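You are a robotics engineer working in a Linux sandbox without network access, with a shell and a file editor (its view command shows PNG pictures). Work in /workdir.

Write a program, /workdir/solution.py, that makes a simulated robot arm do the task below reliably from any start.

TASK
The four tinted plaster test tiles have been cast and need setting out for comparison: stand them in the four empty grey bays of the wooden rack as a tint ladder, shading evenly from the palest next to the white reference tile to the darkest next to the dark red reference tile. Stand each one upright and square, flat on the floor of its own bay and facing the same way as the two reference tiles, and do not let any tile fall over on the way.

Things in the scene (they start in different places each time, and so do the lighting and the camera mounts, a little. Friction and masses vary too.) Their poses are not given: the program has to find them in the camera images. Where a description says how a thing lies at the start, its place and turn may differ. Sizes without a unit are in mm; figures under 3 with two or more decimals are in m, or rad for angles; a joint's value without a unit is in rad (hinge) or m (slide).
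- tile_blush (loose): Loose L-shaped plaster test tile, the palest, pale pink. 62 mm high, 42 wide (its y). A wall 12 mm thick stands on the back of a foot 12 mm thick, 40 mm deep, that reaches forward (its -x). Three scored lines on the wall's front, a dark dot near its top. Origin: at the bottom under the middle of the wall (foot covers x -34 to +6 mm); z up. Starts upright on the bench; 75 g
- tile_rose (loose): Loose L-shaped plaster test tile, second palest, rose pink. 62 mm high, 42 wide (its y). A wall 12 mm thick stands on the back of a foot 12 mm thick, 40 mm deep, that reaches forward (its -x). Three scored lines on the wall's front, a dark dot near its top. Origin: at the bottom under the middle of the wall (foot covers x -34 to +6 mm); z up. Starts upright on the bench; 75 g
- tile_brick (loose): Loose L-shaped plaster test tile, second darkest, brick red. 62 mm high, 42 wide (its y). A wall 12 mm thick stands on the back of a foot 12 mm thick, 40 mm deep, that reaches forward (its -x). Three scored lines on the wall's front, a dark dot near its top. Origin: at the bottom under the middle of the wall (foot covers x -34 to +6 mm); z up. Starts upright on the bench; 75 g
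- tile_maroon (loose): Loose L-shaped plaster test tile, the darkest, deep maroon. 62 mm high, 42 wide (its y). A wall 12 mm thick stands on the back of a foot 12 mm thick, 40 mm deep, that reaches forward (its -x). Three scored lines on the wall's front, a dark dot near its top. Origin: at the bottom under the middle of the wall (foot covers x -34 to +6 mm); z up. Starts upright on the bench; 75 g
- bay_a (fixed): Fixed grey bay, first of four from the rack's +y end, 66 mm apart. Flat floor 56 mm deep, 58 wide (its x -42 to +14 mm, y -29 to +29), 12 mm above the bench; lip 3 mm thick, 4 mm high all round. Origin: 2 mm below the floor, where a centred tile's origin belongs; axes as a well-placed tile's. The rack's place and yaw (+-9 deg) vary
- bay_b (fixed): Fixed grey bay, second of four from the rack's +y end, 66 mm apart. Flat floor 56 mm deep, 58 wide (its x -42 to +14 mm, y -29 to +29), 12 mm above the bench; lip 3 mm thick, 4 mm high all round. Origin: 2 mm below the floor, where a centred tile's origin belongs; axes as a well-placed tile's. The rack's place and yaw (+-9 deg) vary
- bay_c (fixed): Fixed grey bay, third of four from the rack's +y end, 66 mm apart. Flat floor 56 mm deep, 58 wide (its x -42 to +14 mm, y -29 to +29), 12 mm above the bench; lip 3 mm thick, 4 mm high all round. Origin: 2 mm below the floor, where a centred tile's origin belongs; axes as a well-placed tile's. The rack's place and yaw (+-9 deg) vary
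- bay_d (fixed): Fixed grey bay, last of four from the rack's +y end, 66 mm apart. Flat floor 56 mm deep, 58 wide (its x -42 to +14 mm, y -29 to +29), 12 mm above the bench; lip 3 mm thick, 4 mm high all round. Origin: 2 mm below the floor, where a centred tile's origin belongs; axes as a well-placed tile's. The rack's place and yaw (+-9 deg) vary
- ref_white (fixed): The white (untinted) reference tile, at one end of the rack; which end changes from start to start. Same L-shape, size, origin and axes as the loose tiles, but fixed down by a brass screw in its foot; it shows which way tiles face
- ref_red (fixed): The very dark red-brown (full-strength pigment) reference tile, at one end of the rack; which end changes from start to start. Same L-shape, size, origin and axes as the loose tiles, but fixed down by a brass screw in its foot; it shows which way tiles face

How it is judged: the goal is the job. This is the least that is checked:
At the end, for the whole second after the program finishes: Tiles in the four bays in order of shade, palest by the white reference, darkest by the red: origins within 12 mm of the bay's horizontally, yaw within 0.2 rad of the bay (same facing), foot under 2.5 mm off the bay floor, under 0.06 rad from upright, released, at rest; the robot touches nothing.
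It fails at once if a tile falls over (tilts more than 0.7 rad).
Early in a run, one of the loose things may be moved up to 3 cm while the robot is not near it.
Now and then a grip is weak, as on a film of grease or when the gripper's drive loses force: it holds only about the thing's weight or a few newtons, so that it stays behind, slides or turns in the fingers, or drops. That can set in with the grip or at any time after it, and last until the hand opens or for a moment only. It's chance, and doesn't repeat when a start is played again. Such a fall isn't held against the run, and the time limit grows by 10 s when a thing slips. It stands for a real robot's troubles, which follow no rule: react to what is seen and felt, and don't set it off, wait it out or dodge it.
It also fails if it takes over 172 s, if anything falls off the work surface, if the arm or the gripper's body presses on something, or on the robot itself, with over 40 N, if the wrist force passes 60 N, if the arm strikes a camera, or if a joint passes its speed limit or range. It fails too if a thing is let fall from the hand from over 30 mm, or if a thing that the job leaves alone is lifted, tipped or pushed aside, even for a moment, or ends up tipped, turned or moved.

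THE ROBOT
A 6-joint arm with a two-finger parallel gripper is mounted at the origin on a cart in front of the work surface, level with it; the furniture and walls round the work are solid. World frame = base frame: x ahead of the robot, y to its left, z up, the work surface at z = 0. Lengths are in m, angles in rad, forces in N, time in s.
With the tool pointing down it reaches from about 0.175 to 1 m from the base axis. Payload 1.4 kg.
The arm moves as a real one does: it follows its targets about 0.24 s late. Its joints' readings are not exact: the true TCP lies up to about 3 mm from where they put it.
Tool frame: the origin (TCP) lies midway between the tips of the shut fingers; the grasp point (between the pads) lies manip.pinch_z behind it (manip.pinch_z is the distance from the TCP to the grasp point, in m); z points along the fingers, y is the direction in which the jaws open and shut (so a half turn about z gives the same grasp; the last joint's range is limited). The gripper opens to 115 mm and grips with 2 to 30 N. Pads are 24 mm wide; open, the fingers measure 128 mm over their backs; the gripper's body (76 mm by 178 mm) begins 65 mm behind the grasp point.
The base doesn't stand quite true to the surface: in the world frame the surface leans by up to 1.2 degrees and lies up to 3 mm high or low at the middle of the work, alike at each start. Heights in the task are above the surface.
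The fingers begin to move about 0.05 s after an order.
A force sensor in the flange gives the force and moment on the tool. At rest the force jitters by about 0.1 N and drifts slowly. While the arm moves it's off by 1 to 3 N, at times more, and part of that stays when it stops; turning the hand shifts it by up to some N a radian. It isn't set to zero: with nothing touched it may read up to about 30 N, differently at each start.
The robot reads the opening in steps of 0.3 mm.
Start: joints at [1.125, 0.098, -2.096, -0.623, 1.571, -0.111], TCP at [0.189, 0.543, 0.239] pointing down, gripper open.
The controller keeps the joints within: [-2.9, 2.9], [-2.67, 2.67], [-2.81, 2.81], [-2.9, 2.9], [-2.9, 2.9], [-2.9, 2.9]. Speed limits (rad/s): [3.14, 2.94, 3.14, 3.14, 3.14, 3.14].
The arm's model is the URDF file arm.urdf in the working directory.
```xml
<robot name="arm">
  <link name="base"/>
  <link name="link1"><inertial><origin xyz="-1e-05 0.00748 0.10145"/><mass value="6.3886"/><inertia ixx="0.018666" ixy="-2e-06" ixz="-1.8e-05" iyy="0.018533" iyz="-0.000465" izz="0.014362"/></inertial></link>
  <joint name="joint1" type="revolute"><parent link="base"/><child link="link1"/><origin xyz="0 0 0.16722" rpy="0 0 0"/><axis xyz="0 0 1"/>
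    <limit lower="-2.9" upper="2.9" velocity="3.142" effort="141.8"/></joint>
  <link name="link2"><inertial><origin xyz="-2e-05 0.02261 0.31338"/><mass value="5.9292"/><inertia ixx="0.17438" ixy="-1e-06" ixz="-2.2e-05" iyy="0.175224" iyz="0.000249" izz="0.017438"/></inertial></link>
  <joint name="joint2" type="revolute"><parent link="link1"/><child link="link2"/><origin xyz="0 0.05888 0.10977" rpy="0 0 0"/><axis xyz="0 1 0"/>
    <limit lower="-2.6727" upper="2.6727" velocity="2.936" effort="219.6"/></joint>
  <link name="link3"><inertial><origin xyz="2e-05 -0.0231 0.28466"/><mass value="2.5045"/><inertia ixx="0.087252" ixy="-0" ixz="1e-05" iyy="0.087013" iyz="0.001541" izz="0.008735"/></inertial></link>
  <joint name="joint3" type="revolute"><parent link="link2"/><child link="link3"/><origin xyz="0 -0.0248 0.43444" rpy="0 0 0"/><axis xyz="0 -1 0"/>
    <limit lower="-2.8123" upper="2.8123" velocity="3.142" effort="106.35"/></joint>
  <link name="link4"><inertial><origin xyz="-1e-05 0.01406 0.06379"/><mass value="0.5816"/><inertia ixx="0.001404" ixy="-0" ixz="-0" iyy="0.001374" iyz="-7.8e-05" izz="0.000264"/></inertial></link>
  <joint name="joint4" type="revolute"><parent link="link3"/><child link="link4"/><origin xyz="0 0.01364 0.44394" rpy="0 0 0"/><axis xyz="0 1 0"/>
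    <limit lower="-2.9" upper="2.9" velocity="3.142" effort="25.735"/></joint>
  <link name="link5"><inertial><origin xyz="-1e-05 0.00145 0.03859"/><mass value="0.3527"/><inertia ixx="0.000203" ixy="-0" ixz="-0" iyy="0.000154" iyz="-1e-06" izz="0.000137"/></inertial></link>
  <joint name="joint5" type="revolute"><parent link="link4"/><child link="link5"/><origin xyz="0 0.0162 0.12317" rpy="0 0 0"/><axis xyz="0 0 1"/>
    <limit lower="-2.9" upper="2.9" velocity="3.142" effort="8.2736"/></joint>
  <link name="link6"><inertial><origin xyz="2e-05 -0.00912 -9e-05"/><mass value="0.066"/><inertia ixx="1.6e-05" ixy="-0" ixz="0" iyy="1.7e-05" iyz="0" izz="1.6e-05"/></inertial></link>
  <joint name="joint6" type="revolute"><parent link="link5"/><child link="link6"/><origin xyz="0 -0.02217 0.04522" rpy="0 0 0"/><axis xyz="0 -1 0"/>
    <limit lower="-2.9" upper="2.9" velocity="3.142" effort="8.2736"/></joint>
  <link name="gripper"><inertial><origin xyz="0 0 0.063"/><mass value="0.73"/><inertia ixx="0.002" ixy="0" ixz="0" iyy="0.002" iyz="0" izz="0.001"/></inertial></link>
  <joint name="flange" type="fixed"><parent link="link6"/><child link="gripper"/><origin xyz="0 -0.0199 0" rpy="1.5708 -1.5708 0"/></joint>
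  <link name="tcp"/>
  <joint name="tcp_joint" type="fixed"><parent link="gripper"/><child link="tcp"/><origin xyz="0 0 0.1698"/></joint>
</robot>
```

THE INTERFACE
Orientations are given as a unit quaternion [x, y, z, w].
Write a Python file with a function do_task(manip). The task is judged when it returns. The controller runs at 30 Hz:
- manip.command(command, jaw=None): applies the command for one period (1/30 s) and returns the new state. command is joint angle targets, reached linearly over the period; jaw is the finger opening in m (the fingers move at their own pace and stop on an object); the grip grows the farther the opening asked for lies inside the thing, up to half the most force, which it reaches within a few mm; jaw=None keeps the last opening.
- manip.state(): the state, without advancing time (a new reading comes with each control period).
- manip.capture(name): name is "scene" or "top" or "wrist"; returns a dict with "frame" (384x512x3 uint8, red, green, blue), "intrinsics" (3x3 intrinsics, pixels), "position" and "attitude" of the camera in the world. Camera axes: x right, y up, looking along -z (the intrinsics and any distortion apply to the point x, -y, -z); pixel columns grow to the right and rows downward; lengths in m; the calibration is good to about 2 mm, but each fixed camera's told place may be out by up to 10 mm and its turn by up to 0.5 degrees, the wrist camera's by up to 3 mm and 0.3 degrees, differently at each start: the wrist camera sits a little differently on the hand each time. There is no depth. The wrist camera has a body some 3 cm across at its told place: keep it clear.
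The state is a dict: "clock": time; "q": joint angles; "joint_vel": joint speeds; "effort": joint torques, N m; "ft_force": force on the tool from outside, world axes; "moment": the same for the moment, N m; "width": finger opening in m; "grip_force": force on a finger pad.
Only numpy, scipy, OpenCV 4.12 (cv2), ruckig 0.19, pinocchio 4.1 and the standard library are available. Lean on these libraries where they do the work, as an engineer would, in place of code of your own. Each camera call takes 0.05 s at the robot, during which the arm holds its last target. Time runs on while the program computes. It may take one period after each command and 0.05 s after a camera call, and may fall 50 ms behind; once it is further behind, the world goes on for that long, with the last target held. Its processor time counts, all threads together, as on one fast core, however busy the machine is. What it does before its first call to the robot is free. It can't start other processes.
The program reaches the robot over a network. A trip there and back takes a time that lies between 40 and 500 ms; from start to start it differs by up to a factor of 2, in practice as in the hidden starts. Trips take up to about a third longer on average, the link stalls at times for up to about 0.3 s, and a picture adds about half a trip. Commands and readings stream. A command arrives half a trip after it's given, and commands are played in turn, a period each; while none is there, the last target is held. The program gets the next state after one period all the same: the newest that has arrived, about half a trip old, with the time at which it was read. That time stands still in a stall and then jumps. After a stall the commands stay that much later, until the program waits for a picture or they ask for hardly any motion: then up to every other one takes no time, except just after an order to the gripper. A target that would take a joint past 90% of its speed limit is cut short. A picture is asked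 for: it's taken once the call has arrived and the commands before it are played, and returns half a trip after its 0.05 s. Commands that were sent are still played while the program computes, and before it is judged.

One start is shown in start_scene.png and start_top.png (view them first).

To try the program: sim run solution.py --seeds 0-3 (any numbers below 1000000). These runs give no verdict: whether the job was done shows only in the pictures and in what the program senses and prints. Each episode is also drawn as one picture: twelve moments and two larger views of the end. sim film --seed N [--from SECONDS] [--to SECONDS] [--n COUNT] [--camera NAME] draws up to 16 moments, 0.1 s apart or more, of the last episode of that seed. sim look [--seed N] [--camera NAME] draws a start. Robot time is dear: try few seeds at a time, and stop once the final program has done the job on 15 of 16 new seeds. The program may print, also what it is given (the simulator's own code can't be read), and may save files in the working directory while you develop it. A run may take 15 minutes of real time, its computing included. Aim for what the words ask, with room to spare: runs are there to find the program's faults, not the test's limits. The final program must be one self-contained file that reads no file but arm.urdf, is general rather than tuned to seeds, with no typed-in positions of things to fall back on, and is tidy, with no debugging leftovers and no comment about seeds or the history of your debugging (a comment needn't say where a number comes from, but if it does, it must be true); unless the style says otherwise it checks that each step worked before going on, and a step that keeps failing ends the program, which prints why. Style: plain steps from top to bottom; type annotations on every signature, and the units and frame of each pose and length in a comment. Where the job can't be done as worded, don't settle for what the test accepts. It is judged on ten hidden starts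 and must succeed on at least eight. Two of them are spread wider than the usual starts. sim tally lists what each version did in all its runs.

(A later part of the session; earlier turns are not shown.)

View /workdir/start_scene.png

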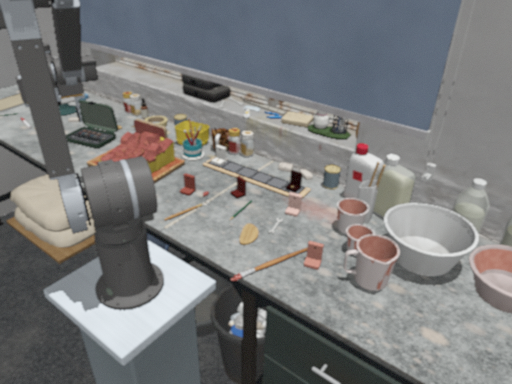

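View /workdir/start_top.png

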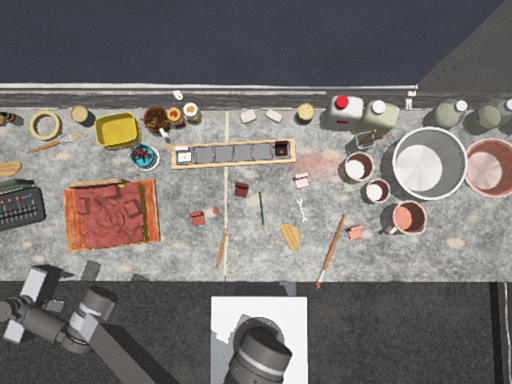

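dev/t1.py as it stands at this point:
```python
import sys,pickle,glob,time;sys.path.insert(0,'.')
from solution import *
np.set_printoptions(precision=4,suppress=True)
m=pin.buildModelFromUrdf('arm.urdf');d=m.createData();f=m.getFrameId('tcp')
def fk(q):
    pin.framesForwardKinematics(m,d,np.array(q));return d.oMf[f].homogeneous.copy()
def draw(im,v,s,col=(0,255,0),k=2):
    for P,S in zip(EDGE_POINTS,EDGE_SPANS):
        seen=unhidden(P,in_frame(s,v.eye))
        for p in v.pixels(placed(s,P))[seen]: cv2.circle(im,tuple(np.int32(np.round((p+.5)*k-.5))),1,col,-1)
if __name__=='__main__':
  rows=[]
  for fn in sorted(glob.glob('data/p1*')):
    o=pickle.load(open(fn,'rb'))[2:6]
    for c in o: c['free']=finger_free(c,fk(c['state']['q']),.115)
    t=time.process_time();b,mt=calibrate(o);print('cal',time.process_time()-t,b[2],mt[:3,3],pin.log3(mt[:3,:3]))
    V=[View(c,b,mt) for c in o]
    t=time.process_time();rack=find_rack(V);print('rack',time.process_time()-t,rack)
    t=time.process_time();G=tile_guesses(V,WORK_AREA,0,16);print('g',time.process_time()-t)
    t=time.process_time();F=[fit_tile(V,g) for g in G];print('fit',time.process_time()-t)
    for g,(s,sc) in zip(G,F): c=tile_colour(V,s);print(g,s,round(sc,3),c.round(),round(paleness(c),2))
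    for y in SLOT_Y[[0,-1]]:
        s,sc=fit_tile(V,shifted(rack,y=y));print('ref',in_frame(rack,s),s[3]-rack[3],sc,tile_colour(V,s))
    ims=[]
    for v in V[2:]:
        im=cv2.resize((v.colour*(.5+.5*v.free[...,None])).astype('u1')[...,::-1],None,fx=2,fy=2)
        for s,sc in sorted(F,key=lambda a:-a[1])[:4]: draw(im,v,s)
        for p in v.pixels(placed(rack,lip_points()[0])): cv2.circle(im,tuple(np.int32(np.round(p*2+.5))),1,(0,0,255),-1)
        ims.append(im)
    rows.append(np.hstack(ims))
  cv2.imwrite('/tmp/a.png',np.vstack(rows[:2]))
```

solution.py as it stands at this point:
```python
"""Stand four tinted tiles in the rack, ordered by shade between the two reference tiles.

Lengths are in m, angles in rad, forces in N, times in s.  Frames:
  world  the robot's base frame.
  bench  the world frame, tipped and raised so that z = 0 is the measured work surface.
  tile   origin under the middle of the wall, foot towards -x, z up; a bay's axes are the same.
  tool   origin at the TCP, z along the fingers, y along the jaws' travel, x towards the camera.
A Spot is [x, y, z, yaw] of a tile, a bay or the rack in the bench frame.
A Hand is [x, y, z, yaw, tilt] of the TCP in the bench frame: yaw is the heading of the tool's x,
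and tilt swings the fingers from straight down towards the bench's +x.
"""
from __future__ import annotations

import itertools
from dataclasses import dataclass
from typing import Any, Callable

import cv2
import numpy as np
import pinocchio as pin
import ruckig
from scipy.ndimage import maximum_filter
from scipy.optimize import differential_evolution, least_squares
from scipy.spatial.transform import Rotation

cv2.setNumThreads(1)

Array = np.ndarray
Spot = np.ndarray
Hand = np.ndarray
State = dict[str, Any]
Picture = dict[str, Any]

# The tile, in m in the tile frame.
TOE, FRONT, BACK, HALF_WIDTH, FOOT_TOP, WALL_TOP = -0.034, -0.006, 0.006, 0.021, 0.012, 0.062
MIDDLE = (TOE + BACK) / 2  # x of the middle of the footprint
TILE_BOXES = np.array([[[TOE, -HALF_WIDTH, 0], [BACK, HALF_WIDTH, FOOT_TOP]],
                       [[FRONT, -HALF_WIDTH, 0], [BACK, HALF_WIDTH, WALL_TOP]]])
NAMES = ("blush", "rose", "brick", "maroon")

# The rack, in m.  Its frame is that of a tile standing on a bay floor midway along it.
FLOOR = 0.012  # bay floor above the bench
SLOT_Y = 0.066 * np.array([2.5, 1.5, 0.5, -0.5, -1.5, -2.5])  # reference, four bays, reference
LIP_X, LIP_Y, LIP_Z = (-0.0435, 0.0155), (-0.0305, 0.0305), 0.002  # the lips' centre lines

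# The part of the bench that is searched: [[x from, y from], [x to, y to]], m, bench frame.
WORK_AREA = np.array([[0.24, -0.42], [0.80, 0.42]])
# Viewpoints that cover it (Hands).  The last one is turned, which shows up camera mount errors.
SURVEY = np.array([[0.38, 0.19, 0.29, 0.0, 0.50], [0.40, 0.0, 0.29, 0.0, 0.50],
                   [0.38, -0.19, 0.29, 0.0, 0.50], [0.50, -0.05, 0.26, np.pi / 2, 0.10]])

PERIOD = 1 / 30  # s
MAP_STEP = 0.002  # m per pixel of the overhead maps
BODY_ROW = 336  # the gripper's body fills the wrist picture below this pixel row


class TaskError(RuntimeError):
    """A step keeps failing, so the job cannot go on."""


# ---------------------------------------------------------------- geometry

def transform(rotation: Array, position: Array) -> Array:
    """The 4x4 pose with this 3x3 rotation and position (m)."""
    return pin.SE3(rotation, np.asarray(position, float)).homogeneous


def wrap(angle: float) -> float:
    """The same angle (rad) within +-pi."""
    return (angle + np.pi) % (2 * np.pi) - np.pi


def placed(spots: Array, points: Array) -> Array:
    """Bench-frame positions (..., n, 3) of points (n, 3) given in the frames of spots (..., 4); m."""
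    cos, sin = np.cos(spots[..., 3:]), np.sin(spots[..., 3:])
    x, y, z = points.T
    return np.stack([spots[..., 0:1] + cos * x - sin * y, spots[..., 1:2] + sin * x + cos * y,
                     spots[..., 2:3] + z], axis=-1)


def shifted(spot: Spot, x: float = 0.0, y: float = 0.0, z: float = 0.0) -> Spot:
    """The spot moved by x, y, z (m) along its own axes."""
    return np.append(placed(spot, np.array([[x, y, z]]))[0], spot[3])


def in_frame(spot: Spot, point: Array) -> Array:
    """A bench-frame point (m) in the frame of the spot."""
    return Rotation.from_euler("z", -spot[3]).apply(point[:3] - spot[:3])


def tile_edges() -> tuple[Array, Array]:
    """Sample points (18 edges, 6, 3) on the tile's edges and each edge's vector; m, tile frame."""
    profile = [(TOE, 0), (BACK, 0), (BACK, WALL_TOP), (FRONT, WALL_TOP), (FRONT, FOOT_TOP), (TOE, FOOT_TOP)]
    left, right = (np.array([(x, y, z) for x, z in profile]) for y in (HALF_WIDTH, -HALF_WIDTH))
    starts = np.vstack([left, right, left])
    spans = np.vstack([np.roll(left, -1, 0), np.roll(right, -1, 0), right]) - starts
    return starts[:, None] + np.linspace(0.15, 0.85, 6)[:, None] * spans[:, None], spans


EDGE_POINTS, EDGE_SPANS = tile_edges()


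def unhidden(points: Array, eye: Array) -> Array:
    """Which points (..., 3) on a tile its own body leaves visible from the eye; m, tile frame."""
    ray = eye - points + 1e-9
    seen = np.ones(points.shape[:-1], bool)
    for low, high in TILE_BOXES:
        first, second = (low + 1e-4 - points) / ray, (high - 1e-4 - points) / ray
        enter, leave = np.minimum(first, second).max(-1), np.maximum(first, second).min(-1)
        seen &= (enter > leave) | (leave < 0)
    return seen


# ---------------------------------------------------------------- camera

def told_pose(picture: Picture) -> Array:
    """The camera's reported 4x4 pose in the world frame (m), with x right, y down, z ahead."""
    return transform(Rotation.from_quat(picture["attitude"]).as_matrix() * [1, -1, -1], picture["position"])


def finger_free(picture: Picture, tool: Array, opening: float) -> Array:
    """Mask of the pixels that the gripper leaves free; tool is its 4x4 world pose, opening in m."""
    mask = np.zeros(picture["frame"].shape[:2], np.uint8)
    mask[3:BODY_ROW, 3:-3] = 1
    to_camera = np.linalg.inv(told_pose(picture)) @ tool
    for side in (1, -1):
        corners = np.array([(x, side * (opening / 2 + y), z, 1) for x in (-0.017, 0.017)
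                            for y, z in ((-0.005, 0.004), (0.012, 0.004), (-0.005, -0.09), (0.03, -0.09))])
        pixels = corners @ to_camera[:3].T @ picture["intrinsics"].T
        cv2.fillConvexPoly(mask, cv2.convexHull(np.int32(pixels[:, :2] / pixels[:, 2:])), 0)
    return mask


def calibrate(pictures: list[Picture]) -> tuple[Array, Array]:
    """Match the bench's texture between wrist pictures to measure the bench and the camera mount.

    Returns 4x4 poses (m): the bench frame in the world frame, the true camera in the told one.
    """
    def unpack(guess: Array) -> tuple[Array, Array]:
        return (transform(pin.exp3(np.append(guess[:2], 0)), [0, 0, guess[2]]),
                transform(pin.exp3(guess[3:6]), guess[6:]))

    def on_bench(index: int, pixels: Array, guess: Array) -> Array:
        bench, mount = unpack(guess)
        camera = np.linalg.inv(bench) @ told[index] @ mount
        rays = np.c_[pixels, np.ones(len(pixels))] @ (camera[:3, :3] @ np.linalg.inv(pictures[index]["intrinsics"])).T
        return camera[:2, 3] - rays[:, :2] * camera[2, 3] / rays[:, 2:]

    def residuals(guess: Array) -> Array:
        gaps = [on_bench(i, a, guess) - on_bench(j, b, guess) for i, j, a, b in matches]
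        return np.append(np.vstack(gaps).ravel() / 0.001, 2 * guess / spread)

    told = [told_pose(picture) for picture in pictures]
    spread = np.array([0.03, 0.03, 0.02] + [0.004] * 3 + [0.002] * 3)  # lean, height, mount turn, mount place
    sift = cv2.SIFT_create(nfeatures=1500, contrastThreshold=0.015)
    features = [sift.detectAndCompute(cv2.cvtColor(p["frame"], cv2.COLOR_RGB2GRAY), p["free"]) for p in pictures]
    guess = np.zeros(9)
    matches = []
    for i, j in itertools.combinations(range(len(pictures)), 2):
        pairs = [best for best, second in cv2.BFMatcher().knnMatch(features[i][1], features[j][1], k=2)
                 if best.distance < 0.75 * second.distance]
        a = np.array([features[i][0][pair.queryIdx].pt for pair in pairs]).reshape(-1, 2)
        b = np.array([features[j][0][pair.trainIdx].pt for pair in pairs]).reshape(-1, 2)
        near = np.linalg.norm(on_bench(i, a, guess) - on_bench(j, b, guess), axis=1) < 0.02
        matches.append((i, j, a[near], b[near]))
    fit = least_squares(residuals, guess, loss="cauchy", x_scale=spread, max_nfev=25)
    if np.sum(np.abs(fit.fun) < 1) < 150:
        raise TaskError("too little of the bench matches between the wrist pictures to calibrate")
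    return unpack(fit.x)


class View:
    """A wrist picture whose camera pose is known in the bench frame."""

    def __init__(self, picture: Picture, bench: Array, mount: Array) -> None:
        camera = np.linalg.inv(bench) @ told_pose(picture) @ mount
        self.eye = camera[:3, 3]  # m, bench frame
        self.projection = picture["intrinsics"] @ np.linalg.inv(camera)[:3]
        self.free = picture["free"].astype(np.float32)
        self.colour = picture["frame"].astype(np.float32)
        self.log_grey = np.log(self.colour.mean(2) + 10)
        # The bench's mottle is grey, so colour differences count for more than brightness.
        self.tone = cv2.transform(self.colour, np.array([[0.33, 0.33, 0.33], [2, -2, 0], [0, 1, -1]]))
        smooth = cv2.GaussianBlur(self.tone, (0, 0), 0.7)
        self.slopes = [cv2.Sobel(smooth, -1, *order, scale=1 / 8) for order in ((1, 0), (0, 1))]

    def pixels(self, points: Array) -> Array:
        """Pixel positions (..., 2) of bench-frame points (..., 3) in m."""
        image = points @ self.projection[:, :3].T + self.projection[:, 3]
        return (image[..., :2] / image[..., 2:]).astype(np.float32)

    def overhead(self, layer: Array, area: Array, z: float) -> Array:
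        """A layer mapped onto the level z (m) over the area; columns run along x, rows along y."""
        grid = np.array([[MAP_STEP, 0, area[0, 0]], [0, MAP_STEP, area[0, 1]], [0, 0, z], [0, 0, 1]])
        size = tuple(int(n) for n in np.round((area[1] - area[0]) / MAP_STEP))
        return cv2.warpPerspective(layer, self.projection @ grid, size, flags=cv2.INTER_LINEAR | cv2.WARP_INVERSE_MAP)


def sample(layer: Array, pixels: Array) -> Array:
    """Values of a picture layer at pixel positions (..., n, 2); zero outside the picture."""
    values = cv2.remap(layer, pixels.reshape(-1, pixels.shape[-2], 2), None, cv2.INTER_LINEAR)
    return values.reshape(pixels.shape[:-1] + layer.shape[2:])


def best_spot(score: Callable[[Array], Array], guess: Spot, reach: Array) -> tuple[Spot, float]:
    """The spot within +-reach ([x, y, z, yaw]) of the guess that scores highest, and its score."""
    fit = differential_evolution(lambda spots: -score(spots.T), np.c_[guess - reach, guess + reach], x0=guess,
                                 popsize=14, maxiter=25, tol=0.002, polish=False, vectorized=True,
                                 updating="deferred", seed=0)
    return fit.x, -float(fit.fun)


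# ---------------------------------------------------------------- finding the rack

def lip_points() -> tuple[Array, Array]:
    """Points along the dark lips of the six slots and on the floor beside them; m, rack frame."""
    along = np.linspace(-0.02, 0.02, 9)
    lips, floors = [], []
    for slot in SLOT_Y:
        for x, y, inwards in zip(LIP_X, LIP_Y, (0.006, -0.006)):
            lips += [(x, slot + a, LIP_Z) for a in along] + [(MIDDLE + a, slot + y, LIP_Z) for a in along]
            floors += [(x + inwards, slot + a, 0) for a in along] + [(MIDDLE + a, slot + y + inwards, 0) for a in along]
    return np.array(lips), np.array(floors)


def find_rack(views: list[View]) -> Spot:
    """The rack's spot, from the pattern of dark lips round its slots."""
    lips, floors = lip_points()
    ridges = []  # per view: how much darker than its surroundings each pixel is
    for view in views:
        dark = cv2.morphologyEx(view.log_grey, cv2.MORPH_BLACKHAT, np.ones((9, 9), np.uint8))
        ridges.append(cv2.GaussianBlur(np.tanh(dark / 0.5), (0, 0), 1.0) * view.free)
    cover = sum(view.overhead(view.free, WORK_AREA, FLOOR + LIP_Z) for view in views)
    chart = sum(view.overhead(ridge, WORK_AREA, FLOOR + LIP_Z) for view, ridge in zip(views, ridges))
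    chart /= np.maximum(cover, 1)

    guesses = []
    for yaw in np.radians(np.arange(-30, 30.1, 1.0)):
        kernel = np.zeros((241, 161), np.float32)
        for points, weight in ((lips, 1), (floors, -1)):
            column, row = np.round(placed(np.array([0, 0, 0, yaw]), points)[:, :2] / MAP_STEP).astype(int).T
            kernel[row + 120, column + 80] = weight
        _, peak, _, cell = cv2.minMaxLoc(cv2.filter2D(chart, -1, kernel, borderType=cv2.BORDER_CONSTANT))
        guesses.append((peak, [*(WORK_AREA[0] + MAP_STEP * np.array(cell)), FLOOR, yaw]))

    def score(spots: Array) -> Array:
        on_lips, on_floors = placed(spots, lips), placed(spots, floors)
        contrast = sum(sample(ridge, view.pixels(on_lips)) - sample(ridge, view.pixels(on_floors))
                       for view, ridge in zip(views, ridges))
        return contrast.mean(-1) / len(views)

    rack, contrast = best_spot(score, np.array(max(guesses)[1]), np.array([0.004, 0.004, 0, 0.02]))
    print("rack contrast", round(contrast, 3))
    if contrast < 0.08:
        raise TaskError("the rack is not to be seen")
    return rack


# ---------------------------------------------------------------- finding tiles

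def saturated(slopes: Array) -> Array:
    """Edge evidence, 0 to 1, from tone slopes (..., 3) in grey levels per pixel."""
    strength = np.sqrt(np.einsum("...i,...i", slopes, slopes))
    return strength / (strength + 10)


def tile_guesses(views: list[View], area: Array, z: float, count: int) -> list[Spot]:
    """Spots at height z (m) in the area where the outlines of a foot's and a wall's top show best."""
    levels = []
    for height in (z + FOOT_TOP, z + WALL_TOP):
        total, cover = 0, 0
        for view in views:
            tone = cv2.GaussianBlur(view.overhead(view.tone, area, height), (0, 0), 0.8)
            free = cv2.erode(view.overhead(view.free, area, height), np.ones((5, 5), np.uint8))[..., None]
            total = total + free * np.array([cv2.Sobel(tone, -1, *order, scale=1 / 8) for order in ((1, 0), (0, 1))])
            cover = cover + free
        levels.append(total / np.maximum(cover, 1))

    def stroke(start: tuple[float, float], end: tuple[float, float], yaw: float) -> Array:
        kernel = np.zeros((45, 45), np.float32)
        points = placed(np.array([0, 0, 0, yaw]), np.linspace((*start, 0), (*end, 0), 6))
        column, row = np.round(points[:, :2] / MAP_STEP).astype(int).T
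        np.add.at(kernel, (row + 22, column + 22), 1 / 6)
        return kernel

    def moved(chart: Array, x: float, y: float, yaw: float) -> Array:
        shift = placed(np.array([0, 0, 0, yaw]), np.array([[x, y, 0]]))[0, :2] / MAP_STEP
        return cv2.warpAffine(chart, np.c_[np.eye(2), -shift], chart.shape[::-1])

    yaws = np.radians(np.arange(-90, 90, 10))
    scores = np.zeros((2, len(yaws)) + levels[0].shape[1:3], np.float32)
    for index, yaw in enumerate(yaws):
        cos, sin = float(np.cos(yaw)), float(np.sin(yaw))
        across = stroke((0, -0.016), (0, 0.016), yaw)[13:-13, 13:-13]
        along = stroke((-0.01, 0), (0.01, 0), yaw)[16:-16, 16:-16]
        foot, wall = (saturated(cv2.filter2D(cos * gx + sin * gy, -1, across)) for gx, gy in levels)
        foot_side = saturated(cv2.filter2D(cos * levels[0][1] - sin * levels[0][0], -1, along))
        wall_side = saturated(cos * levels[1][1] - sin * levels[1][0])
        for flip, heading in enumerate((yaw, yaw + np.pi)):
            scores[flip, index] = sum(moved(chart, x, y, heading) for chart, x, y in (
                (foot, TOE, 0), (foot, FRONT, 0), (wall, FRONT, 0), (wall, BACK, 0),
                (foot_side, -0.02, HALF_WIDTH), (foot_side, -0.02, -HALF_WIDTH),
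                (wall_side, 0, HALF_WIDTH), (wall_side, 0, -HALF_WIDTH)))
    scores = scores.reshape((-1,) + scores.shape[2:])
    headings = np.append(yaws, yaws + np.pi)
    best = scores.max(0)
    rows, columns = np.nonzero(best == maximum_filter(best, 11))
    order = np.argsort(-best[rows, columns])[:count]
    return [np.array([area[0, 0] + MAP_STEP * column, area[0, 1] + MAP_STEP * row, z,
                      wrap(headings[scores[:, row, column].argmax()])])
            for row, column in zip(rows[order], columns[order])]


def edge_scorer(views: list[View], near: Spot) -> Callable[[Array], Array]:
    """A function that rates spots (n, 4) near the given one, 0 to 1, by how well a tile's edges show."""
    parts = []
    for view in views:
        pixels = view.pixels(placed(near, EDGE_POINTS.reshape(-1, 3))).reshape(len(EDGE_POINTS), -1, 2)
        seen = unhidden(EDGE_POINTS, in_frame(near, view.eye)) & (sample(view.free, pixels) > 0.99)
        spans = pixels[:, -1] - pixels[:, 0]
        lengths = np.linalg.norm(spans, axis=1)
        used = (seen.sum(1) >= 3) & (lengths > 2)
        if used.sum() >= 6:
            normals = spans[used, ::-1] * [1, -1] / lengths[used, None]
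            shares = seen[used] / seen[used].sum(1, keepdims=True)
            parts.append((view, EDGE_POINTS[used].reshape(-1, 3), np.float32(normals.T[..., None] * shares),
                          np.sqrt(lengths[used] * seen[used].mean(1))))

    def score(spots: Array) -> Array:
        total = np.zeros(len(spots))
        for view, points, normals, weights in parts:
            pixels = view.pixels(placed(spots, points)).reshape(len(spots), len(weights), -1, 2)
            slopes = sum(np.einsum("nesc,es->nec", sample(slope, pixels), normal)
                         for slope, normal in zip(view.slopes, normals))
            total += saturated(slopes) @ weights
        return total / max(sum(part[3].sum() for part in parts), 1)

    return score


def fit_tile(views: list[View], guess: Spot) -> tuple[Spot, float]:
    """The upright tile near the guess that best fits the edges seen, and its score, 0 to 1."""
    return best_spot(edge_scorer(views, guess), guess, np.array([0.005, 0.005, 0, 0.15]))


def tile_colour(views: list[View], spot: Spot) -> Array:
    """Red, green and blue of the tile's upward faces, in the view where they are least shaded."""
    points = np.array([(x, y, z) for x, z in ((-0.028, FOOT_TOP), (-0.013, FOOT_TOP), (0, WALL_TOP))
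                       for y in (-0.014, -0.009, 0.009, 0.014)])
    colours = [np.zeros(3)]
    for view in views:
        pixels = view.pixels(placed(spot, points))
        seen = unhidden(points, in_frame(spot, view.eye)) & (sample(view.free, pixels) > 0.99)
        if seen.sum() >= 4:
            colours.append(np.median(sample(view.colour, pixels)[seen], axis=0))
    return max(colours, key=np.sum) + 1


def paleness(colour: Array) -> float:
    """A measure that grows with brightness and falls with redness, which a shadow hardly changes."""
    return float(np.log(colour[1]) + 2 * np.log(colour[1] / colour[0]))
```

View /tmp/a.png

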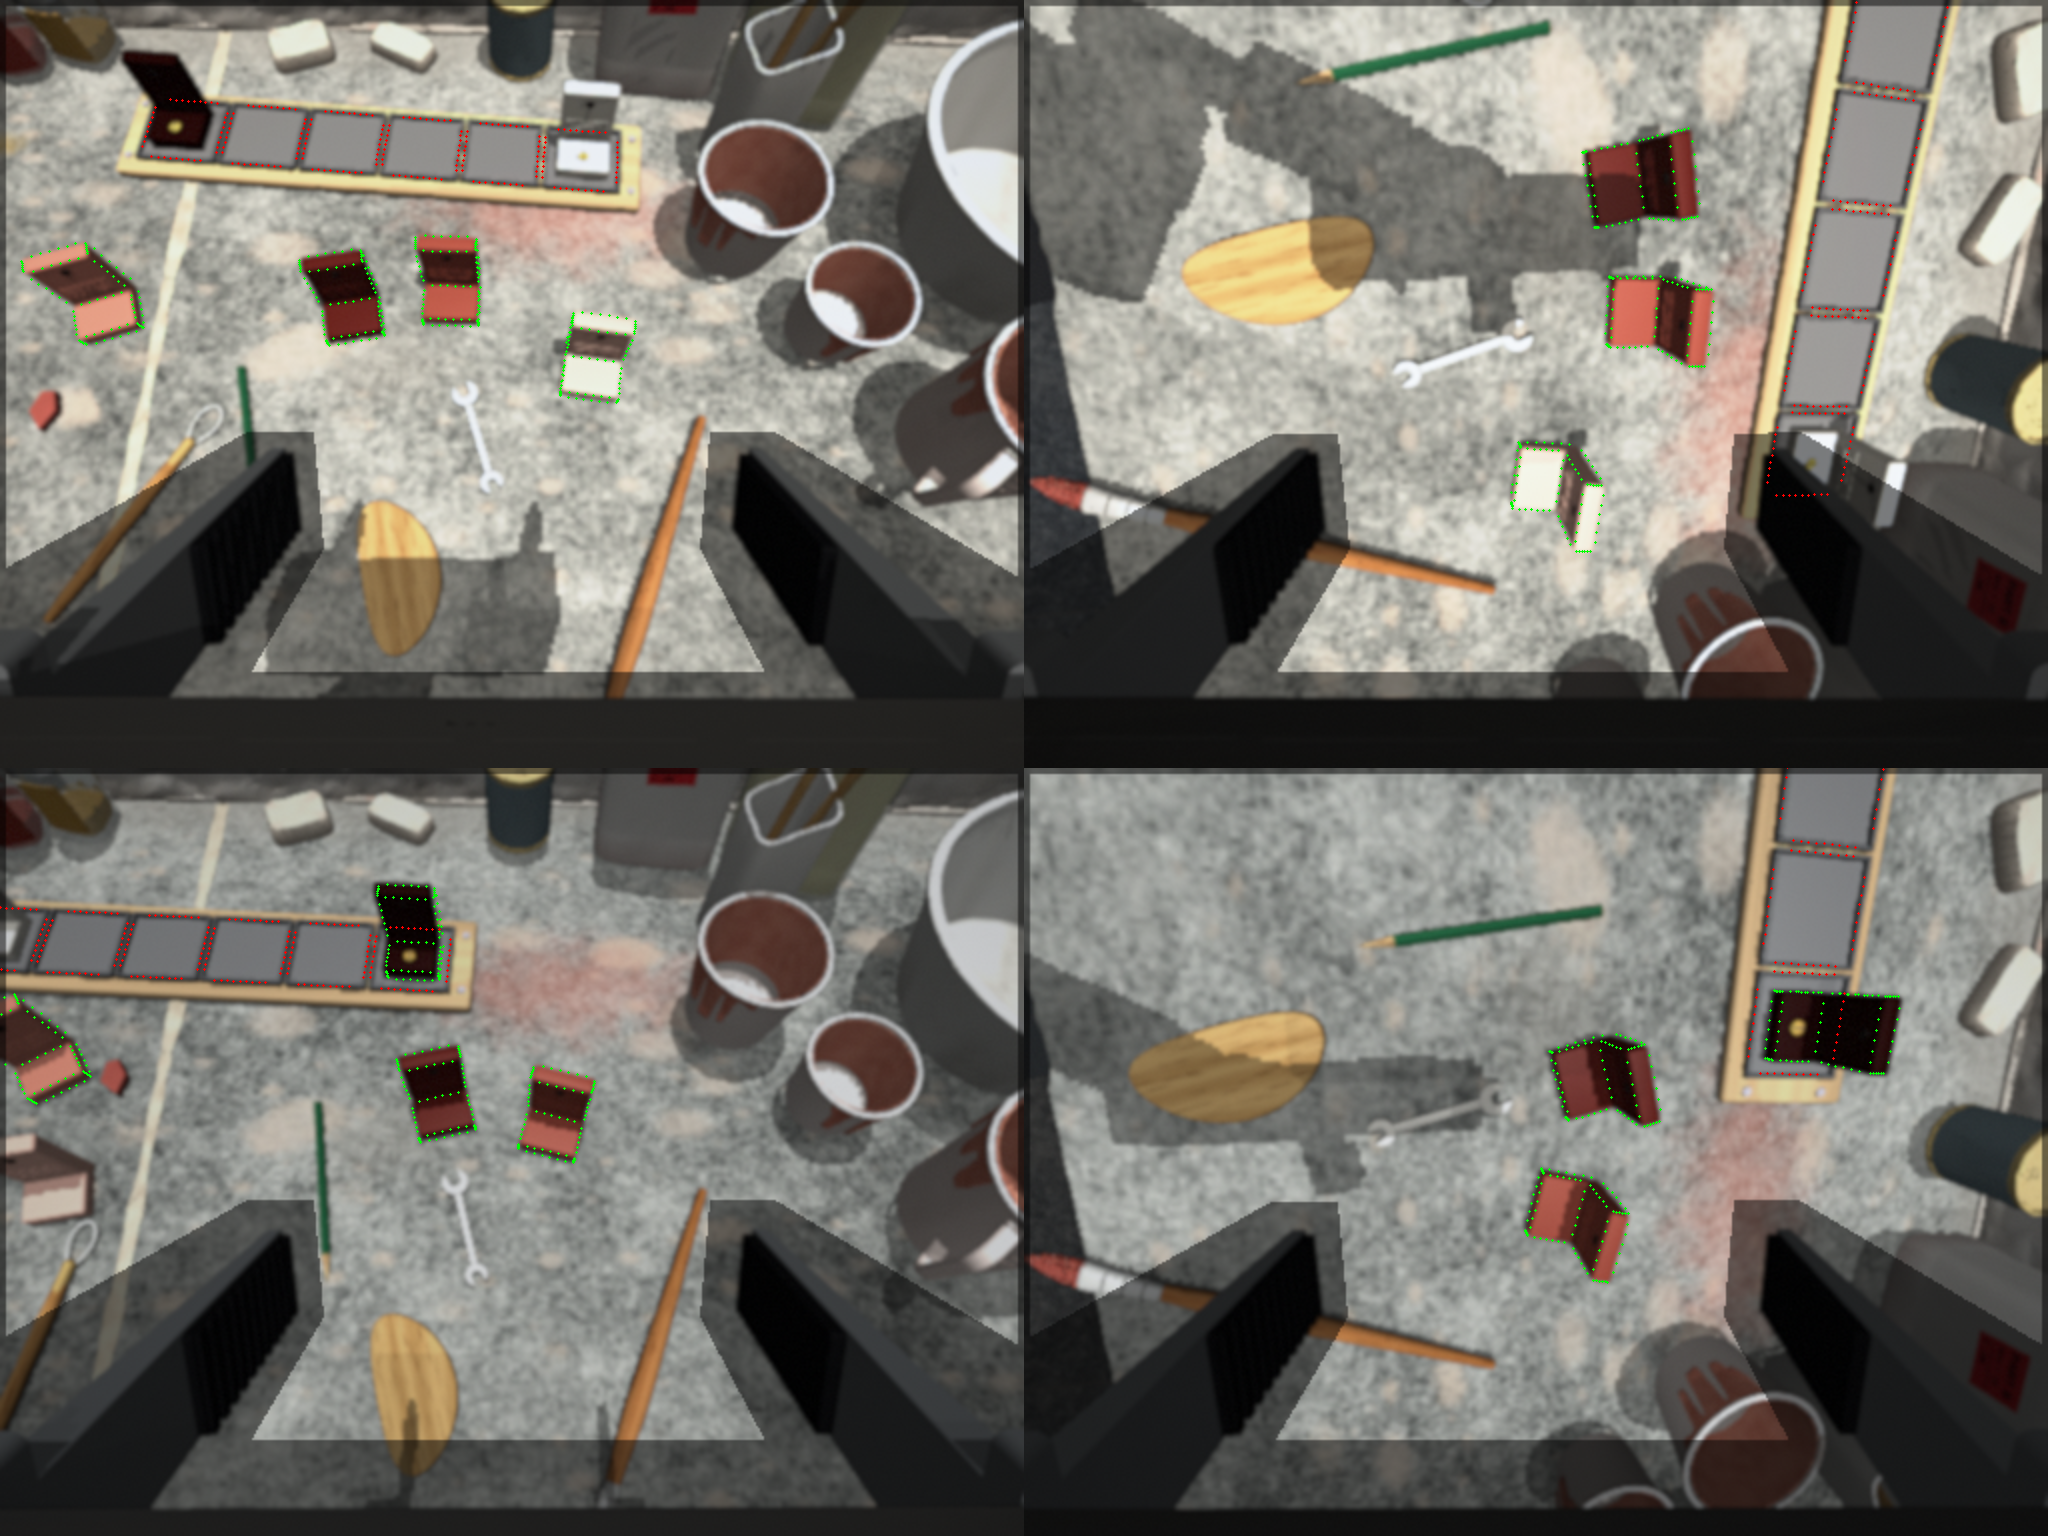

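```bash
cd /workdir; python3 - <<'E'
s=open('solution.py').read()
a=s.index('def tile_guesses'); b=s.index('def edge_scorer')
s=s[:a]+'''def gathered(chart: Array, offsets: Array, yaw: float) -> Array:
    """At each cell of an overhead map, the mean of its values at offsets (n, 2) in m, turned by yaw."""
    pad = 25
    padded = cv2.copyMakeBorder(chart, pad, pad, pad, pad, cv2.BORDER_CONSTANT)
    cells = placed(np.array([0, 0, 0, yaw]), np.c_[offsets, np.zeros(len(offsets))])[:, :2] / MAP_STEP
    total = np.zeros_like(chart)
    for column, row in np.round(cells).astype(int) + pad:
        total += padded[row:row + chart.shape[0], column:column + chart.shape[1]]
    return total / len(offsets)


def tile_guesses(views: list[View], area: Array, z: float, count: int) -> list[Spot]:
    """Spots at height z (m) in the area where the outlines of a foot's and a wall's top show best."""
    levels = []  # tone slopes along x and y, averaged over the views, at the foot's and the wall's top
    for height in (z + FOOT_TOP, z + WALL_TOP):
        total, cover = 0, 0
        for view in views:
            tone = cv2.GaussianBlur(view.overhead(view.tone, area, height), (0, 0), 0.8)
            free = cv2.erode(view.overhead(view.free, area, height), np.ones((5, 5), np.uint8))[..., None]
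            total = total + free * np.array([cv2.Sobel(tone, -1, *order, scale=1 / 8) for order in ((1, 0), (0, 1))])
            cover = cover + free
        levels.append(total / np.maximum(cover, 1))

    across = np.linspace((0, -0.016), (0, 0.016), 5)
    along = np.linspace((-0.008, 0), (0.008, 0), 3)
    headings, scores = [], []
    for yaw in np.radians(np.arange(-90, 90, 10)):
        cos, sin = float(np.cos(yaw)), float(np.sin(yaw))
        foot, wall = (saturated(gathered(cv2.addWeighted(gx, cos, gy, sin, 0), across, yaw)) for gx, gy in levels)
        foot_side, wall_side = (cv2.addWeighted(gx, -sin, gy, cos, 0) for gx, gy in levels)
        foot_side, wall_side = saturated(gathered(foot_side, along, yaw)), saturated(wall_side)
        outline = ((foot, [(TOE, 0), (FRONT, 0)]), (foot_side, [(-0.02, HALF_WIDTH), (-0.02, -HALF_WIDTH)]),
                   (wall, [(FRONT, 0), (BACK, 0)]), (wall_side, [(0, HALF_WIDTH), (0, -HALF_WIDTH)]))
        for heading in (yaw, wrap(yaw + np.pi)):
            headings.append(heading)
            scores.append(sum(gathered(chart, np.array(offsets), heading) for chart, offsets in outline))
    scores = np.array(scores)
    best = scores.max(0)
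    rows, columns = np.nonzero(best == maximum_filter(best, 9))
    order = np.argsort(-best[rows, columns])[:count]
    return [np.array([*(area[0] + MAP_STEP * np.array([column, row])), z, headings[scores[:, row, column].argmax()]])
            for row, column in zip(rows[order], columns[order])]


'''+s[b:]
a=s.index('def fit_tile'); b=s.index('def paleness')
s=s[:a]+'''def on_top_faces(view: View, spot: Spot, layer: Array) -> Array:
    """Values of a picture layer at the visible sample points of a tile's two upward faces."""
    pixels = view.pixels(placed(spot, TOP_POINTS))
    seen = unhidden(TOP_POINTS, in_frame(spot, view.eye)) & (sample(view.free, pixels) > 0.99)
    return sample(layer, pixels)[seen]


def likeness(view: View, spot: Spot) -> float:
    """How like a tile at the spot the view looks, 0 to 1: sharp edges round plain faces."""
    roughness = on_top_faces(view, spot, view.roughness)
    if len(roughness) < 8:
        return 0.0
    return float(edge_scorer([view], spot)(spot[None])[0] / (1 + (np.median(roughness) / 6) ** 2))


def fit_tile(views: list[View], guess: Spot) -> Sighting:
    """The upright tile near the guess, fitted in the views that agree on it (it may have been moved)."""
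    reach = np.array([0.005, 0.005, 0, 0.15])
    spot, _ = best_spot(edge_scorer(views, guess), guess, reach)
    scores = np.array([likeness(view, spot) for view in views])
    if scores.max() < TILE_LIKENESS:
        return Sighting(spot, float(scores.max()), 0.0)
    agreeing = [view for view, score in zip(views, scores) if score >= 0.75 * scores.max()]
    spot, _ = best_spot(edge_scorer(agreeing, spot), spot, reach / 2)
    colours = [np.median(on_top_faces(view, spot, view.colour), axis=0) for view in agreeing]
    red, green, _ = max(colours, key=np.sum) + 1  # the view with the least shadow
    # Paleness grows with brightness and falls with redness, which a shadow hardly changes.
    return Sighting(spot, float(np.mean(sorted(likeness(view, spot) for view in agreeing)[-2:])),
                    float(np.log(green) + 2 * np.log(green / red)))
'''
s=s.replace('''EDGE_POINTS, EDGE_SPANS = tile_edges()
''','''EDGE_POINTS = tile_edges()
TOP_POINTS = np.array([(x, y, z) for x, z in ((-0.027, FOOT_TOP), (-0.02, FOOT_TOP), (-0.013, FOOT_TOP), (0, WALL_TOP))
                       for y in np.linspace(-0.014, 0.014, 5)])  # m, tile frame
''').replace('''def tile_edges() -> tuple[Array, Array]:
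    """Sample points (18 edges, 6, 3) on the tile's edges and each edge's vector; m, tile frame."""''','''def tile_edges() -> Array:
    """Sample points (18 edges, 6, 3) on the tile's edges; m, tile frame."""''').replace("spans[:, None], spans\n","spans[:, None]\n")
s=s.replace('''for order in ((1, 0), (0, 1))]

    def pixels''','''for order in ((1, 0), (0, 1))]
        self.roughness = np.sqrt(np.sum(self.slopes[0] ** 2 + self.slopes[1] ** 2, axis=2))

    def pixels''')
s=s.replace('''def saturated(''','''@dataclass
class Sighting:
    """A tile as seen by the camera."""
    spot: Spot
    likeness: float  # 0 to 1
    paleness: float


def saturated(''')
s=s.replace('''np.sqrt(np.einsum("...i,...i", slopes, slopes))''','''np.sqrt(slopes[..., 0] ** 2 + slopes[..., 1] ** 2 + slopes[..., 2] ** 2)''')
s=s.replace("np.arange(-30, 30.1, 1.0)","np.arange(-24, 24.1, 1.2)")
s=s.replace("BODY_ROW =","TILE_LIKENESS = 0.45  # the least likeness that counts as a tile\nBODY_ROW =")
open('solution.py','w').write(s)
t=open('dev/t1.py').read()
t=t.replace("for P,S in zip(EDGE_POINTS,EDGE_SPANS)","for P in EDGE_POINTS")
t=t.replace("for g,(s,sc) in zip(G,F): c=tile_colour(V,s);print(g,s,round(sc,3),c.round(),round(paleness(c),2))","for f_ in sorted(F,key=lambda a:-a.likeness)[:10]: print(f_.spot,round(f_.likeness,2),round(f_.paleness,2),np.array([likeness(v,f_.spot) for v in V]).round(2),[round(float(np.median(on_top_faces(v,f_.spot,v.roughness))),1) for v in V])")
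t=t.replace("s,sc=fit_tile(V,shifted(rack,y=y));print('ref',in_frame(rack,s),s[3]-rack[3],sc,tile_colour(V,s))","s=fit_tile(V,shifted(rack,y=y));print('ref',in_frame(rack,s.spot),s)")
t=t.replace("for s,sc in sorted(F,key=lambda a:-a[1])[:4]: draw(im,v,s)","for s in sorted(F,key=lambda a:-a.likeness)[:4]: draw(im,v,s.spot)")
open('dev/t1.py','w').write(t)
E
OMP_NUM_THREADS=1 python3 -W ignore dev/t1.py
```

```text
cal 1.338718753 [-0.0004  0.0181  0.9998  0.003 ] [-0.001   0.0028 -0.0025] [ 0.0017 -0.0011 -0.0031]
rack contrast 0.322
rack 1.2140009319999998 [ 0.6739 -0.0452  0.012  -0.0715]
g 0.5281583139999997
fit 0.5745769420000002
[ 0.5365 -0.1067  0.     -0.0121] 0.8 3.32 [0.76 0.8  0.8  0.8 ] [0.6, 0.9, 0.9, 0.7]
[ 0.5218 -0.0289  0.      0.2013] 0.77 2.07 [0.74 0.78 0.77 0.75] [0.8, 1.0, 0.9, 0.9]
[0.5216 0.1578 0.     0.3543] 0.73 4.58 [0.73 0.73 0.71 0.  ] [1.6, 1.7, 1.0, nan]
[ 0.477  -0.2147  0.     -0.1285] 0.68 5.49 [0.   0.   0.68 0.68] [0.4, nan, 0.8, 0.6]
[ 0.6737 -0.2129  0.     -0.1017] 0.54 5.51 [0.18 0.37 0.54 0.  ] [7.9, 4.5, 3.2, 7.8]
[ 0.499  -0.0974  0.      2.6916] 0.49 3.32 [0.   0.   0.38 0.49] [19.4, 1.2, 0.9, 0.8]
[ 0.4938 -0.1121  0.     -2.9354] 0.44 0.0 [0.42 0.38 0.   0.44] [0.9, 0.8, 0.8, 0.7]
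[ 0.481  -0.037   0.     -2.9395] 0.42 2.07 [0.43 0.41 0.   0.39] [0.9, 0.8, 0.6, 0.8]
[ 0.6964  0.122   0.     -0.0515] 0.31 0.0 [0.31 0.1  0.12 0.  ] [6.4, 15.1, 11.3, nan]
[ 0.4101  0.1678  0.     -3.1477] 0.23 0.0 [0.23 0.   0.18 0.  ] [5.3, nan, 6.6, nan]
ref [0.0012 0.1658 0.    ] Sighting(spot=array([ 0.6869,  0.1201,  0.012 , -0.0491]), likeness=0.11409206888298327, paleness=0.0)
ref [ 0.0015 -0.1672  0.    ] Sighting(spot=array([ 0.6634, -0.212 ,  0.012 , -0.0527]), likeness=0.6352582657468855, paleness=5.534204483032227)
cal 1.2684598850000004 [-0.0009  0.0176  0.9998  0.0039] [-0.0017  0.0004 -0.0004] [0.004  0.0006 0.0007]
rack contrast 0.308
rack 1.2564616860000006 [ 0.6401  0.0928  0.012  -0.0446]
g 0.46171433300000064
fit 0.48797168099999944
[ 0.4882 -0.1873  0.     -0.2089] 0.68 3.38 [0.62 0.   0.66 0.7 ] [1.7, 4.3, 2.5, 1.2]
[ 0.5037 -0.0975  0.      0.2508] 0.67 2.47 [0.67 0.6  0.68 0.65] [1.3, 2.7, 1.7, 1.8]
[0.5345 0.2046 0.     0.5743] 0.65 4.45 [0.56 0.67 0.64 0.  ] [3.5, 2.3, 1.5, nan]
[ 0.6421 -0.0741  0.     -0.0504] 0.6 1.2 [0.16 0.27 0.37 0.6 ] [8.9, 7.4, 4.8, 2.3]
[ 0.6325 -0.0731  0.     -0.0553] 0.5 1.0 [0.17 0.27 0.46 0.54] [8.7, 6.7, 3.1, 2.3]
[ 0.4975  0.175   0.     -2.4071] 0.43 0.0 [0.43 0.   0.   0.  ] [1.2, 1.7, 1.9, nan]
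[ 0.4502 -0.1794  0.      2.9552] 0.37 0.0 [0.   0.   0.19 0.37] [6.6, 11.5, 7.1, 2.6]
[0.4577 0.1782 0.     0.1048] 0.35 0.0 [0.35 0.   0.3  0.  ] [5.5, nan, 2.6, nan]
[ 0.6578  0.2638  0.     -0.1103] 0.3 0.0 [0.12 0.3  0.   0.  ] [11.5, 6.0, 18.5, nan]
[ 0.4626 -0.1667  0.      1.9776] 0.13 0.0 [0.   0.   0.13 0.  ] [0.9, nan, 8.3, 1.4]
ref [0.0008 0.1669 0.    ] Sighting(spot=array([ 0.6484,  0.2595,  0.012 , -0.046 ]), likeness=0.4074956936060937, paleness=5.41133451461792)
ref [ 0.0006 -0.166   0.    ] Sighting(spot=array([ 0.6334, -0.0731,  0.012 , -0.0467]), likeness=0.574629783439495, paleness=1.1436185836791992)
cal 1.1100032540000004 [-0.0001  0.0171  0.9999  0.0024] [-0.0004  0.0018 -0.0035] [ 0.0033 -0.0005  0.0023]
rack contrast 0.301
rack 1.2382641030000006 [ 0.6727 -0.0388  0.012  -0.1335]
g 0.43596950000000056
fit 0.4937527819999996
[ 0.4257 -0.2086  0.      0.1315] 0.73 4.32 [0.   0.   0.72 0.74] [nan, nan, 1.1, 1.0]
[0.5213 0.0948 0.     0.2934] 0.73 3.2 [0.71 0.74 0.69 0.  ] [1.5, 1.7, 1.3, nan]
[0.5403 0.1684 0.     0.0016] 0.67 2.41 [0.68 0.67 0.63 0.  ] [1.8, 1.7, 1.4, nan]
[ 0.5238 -0.1159  0.      0.2867] 0.62 5.37 [0.04 0.55 0.62 0.63] [15.9, 2.6, 1.4, 1.3]
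[ 0.3852 -0.2098  0.     -3.1982] 0.46 4.35 [0.   0.   0.45 0.47] [nan, nan, 1.3, 1.3]
[ 0.6961  0.1265  0.     -0.1717] 0.43 0.0 [0.43 0.27 0.16 0.  ] [3.4, 6.4, 8.8, nan]
[ 0.6609 -0.2064  0.     -0.1324] 0.43 0.0 [0.08 0.29 0.43 0.  ] [13.3, 5.9, 3.8, 1.6]
[ 0.4107 -0.1971  0.      1.7691] 0.42 0.0 [0.   0.   0.42 0.  ] [nan, nan, 3.3, 1.4]
[ 0.5028  0.1674  0.     -3.0671] 0.32 0.0 [0.   0.   0.32 0.  ] [9.5, 4.6, 2.7, nan]
[ 0.7051  0.1267  0.     -0.1141] 0.3 0.0 [0.3  0.22 0.12 0.  ] [5.8, 8.5, 10.9, nan]
ref [0.001 0.166 0.   ] Sighting(spot=array([ 0.6958,  0.1255,  0.012 , -0.0903]), likeness=0.27060773094176527, paleness=0.0)
ref [ 0.0009 -0.1661  0.    ] Sighting(spot=array([ 0.6515, -0.2036,  0.012 , -0.1078]), likeness=0.5134877085128494, paleness=5.455296993255615)
```

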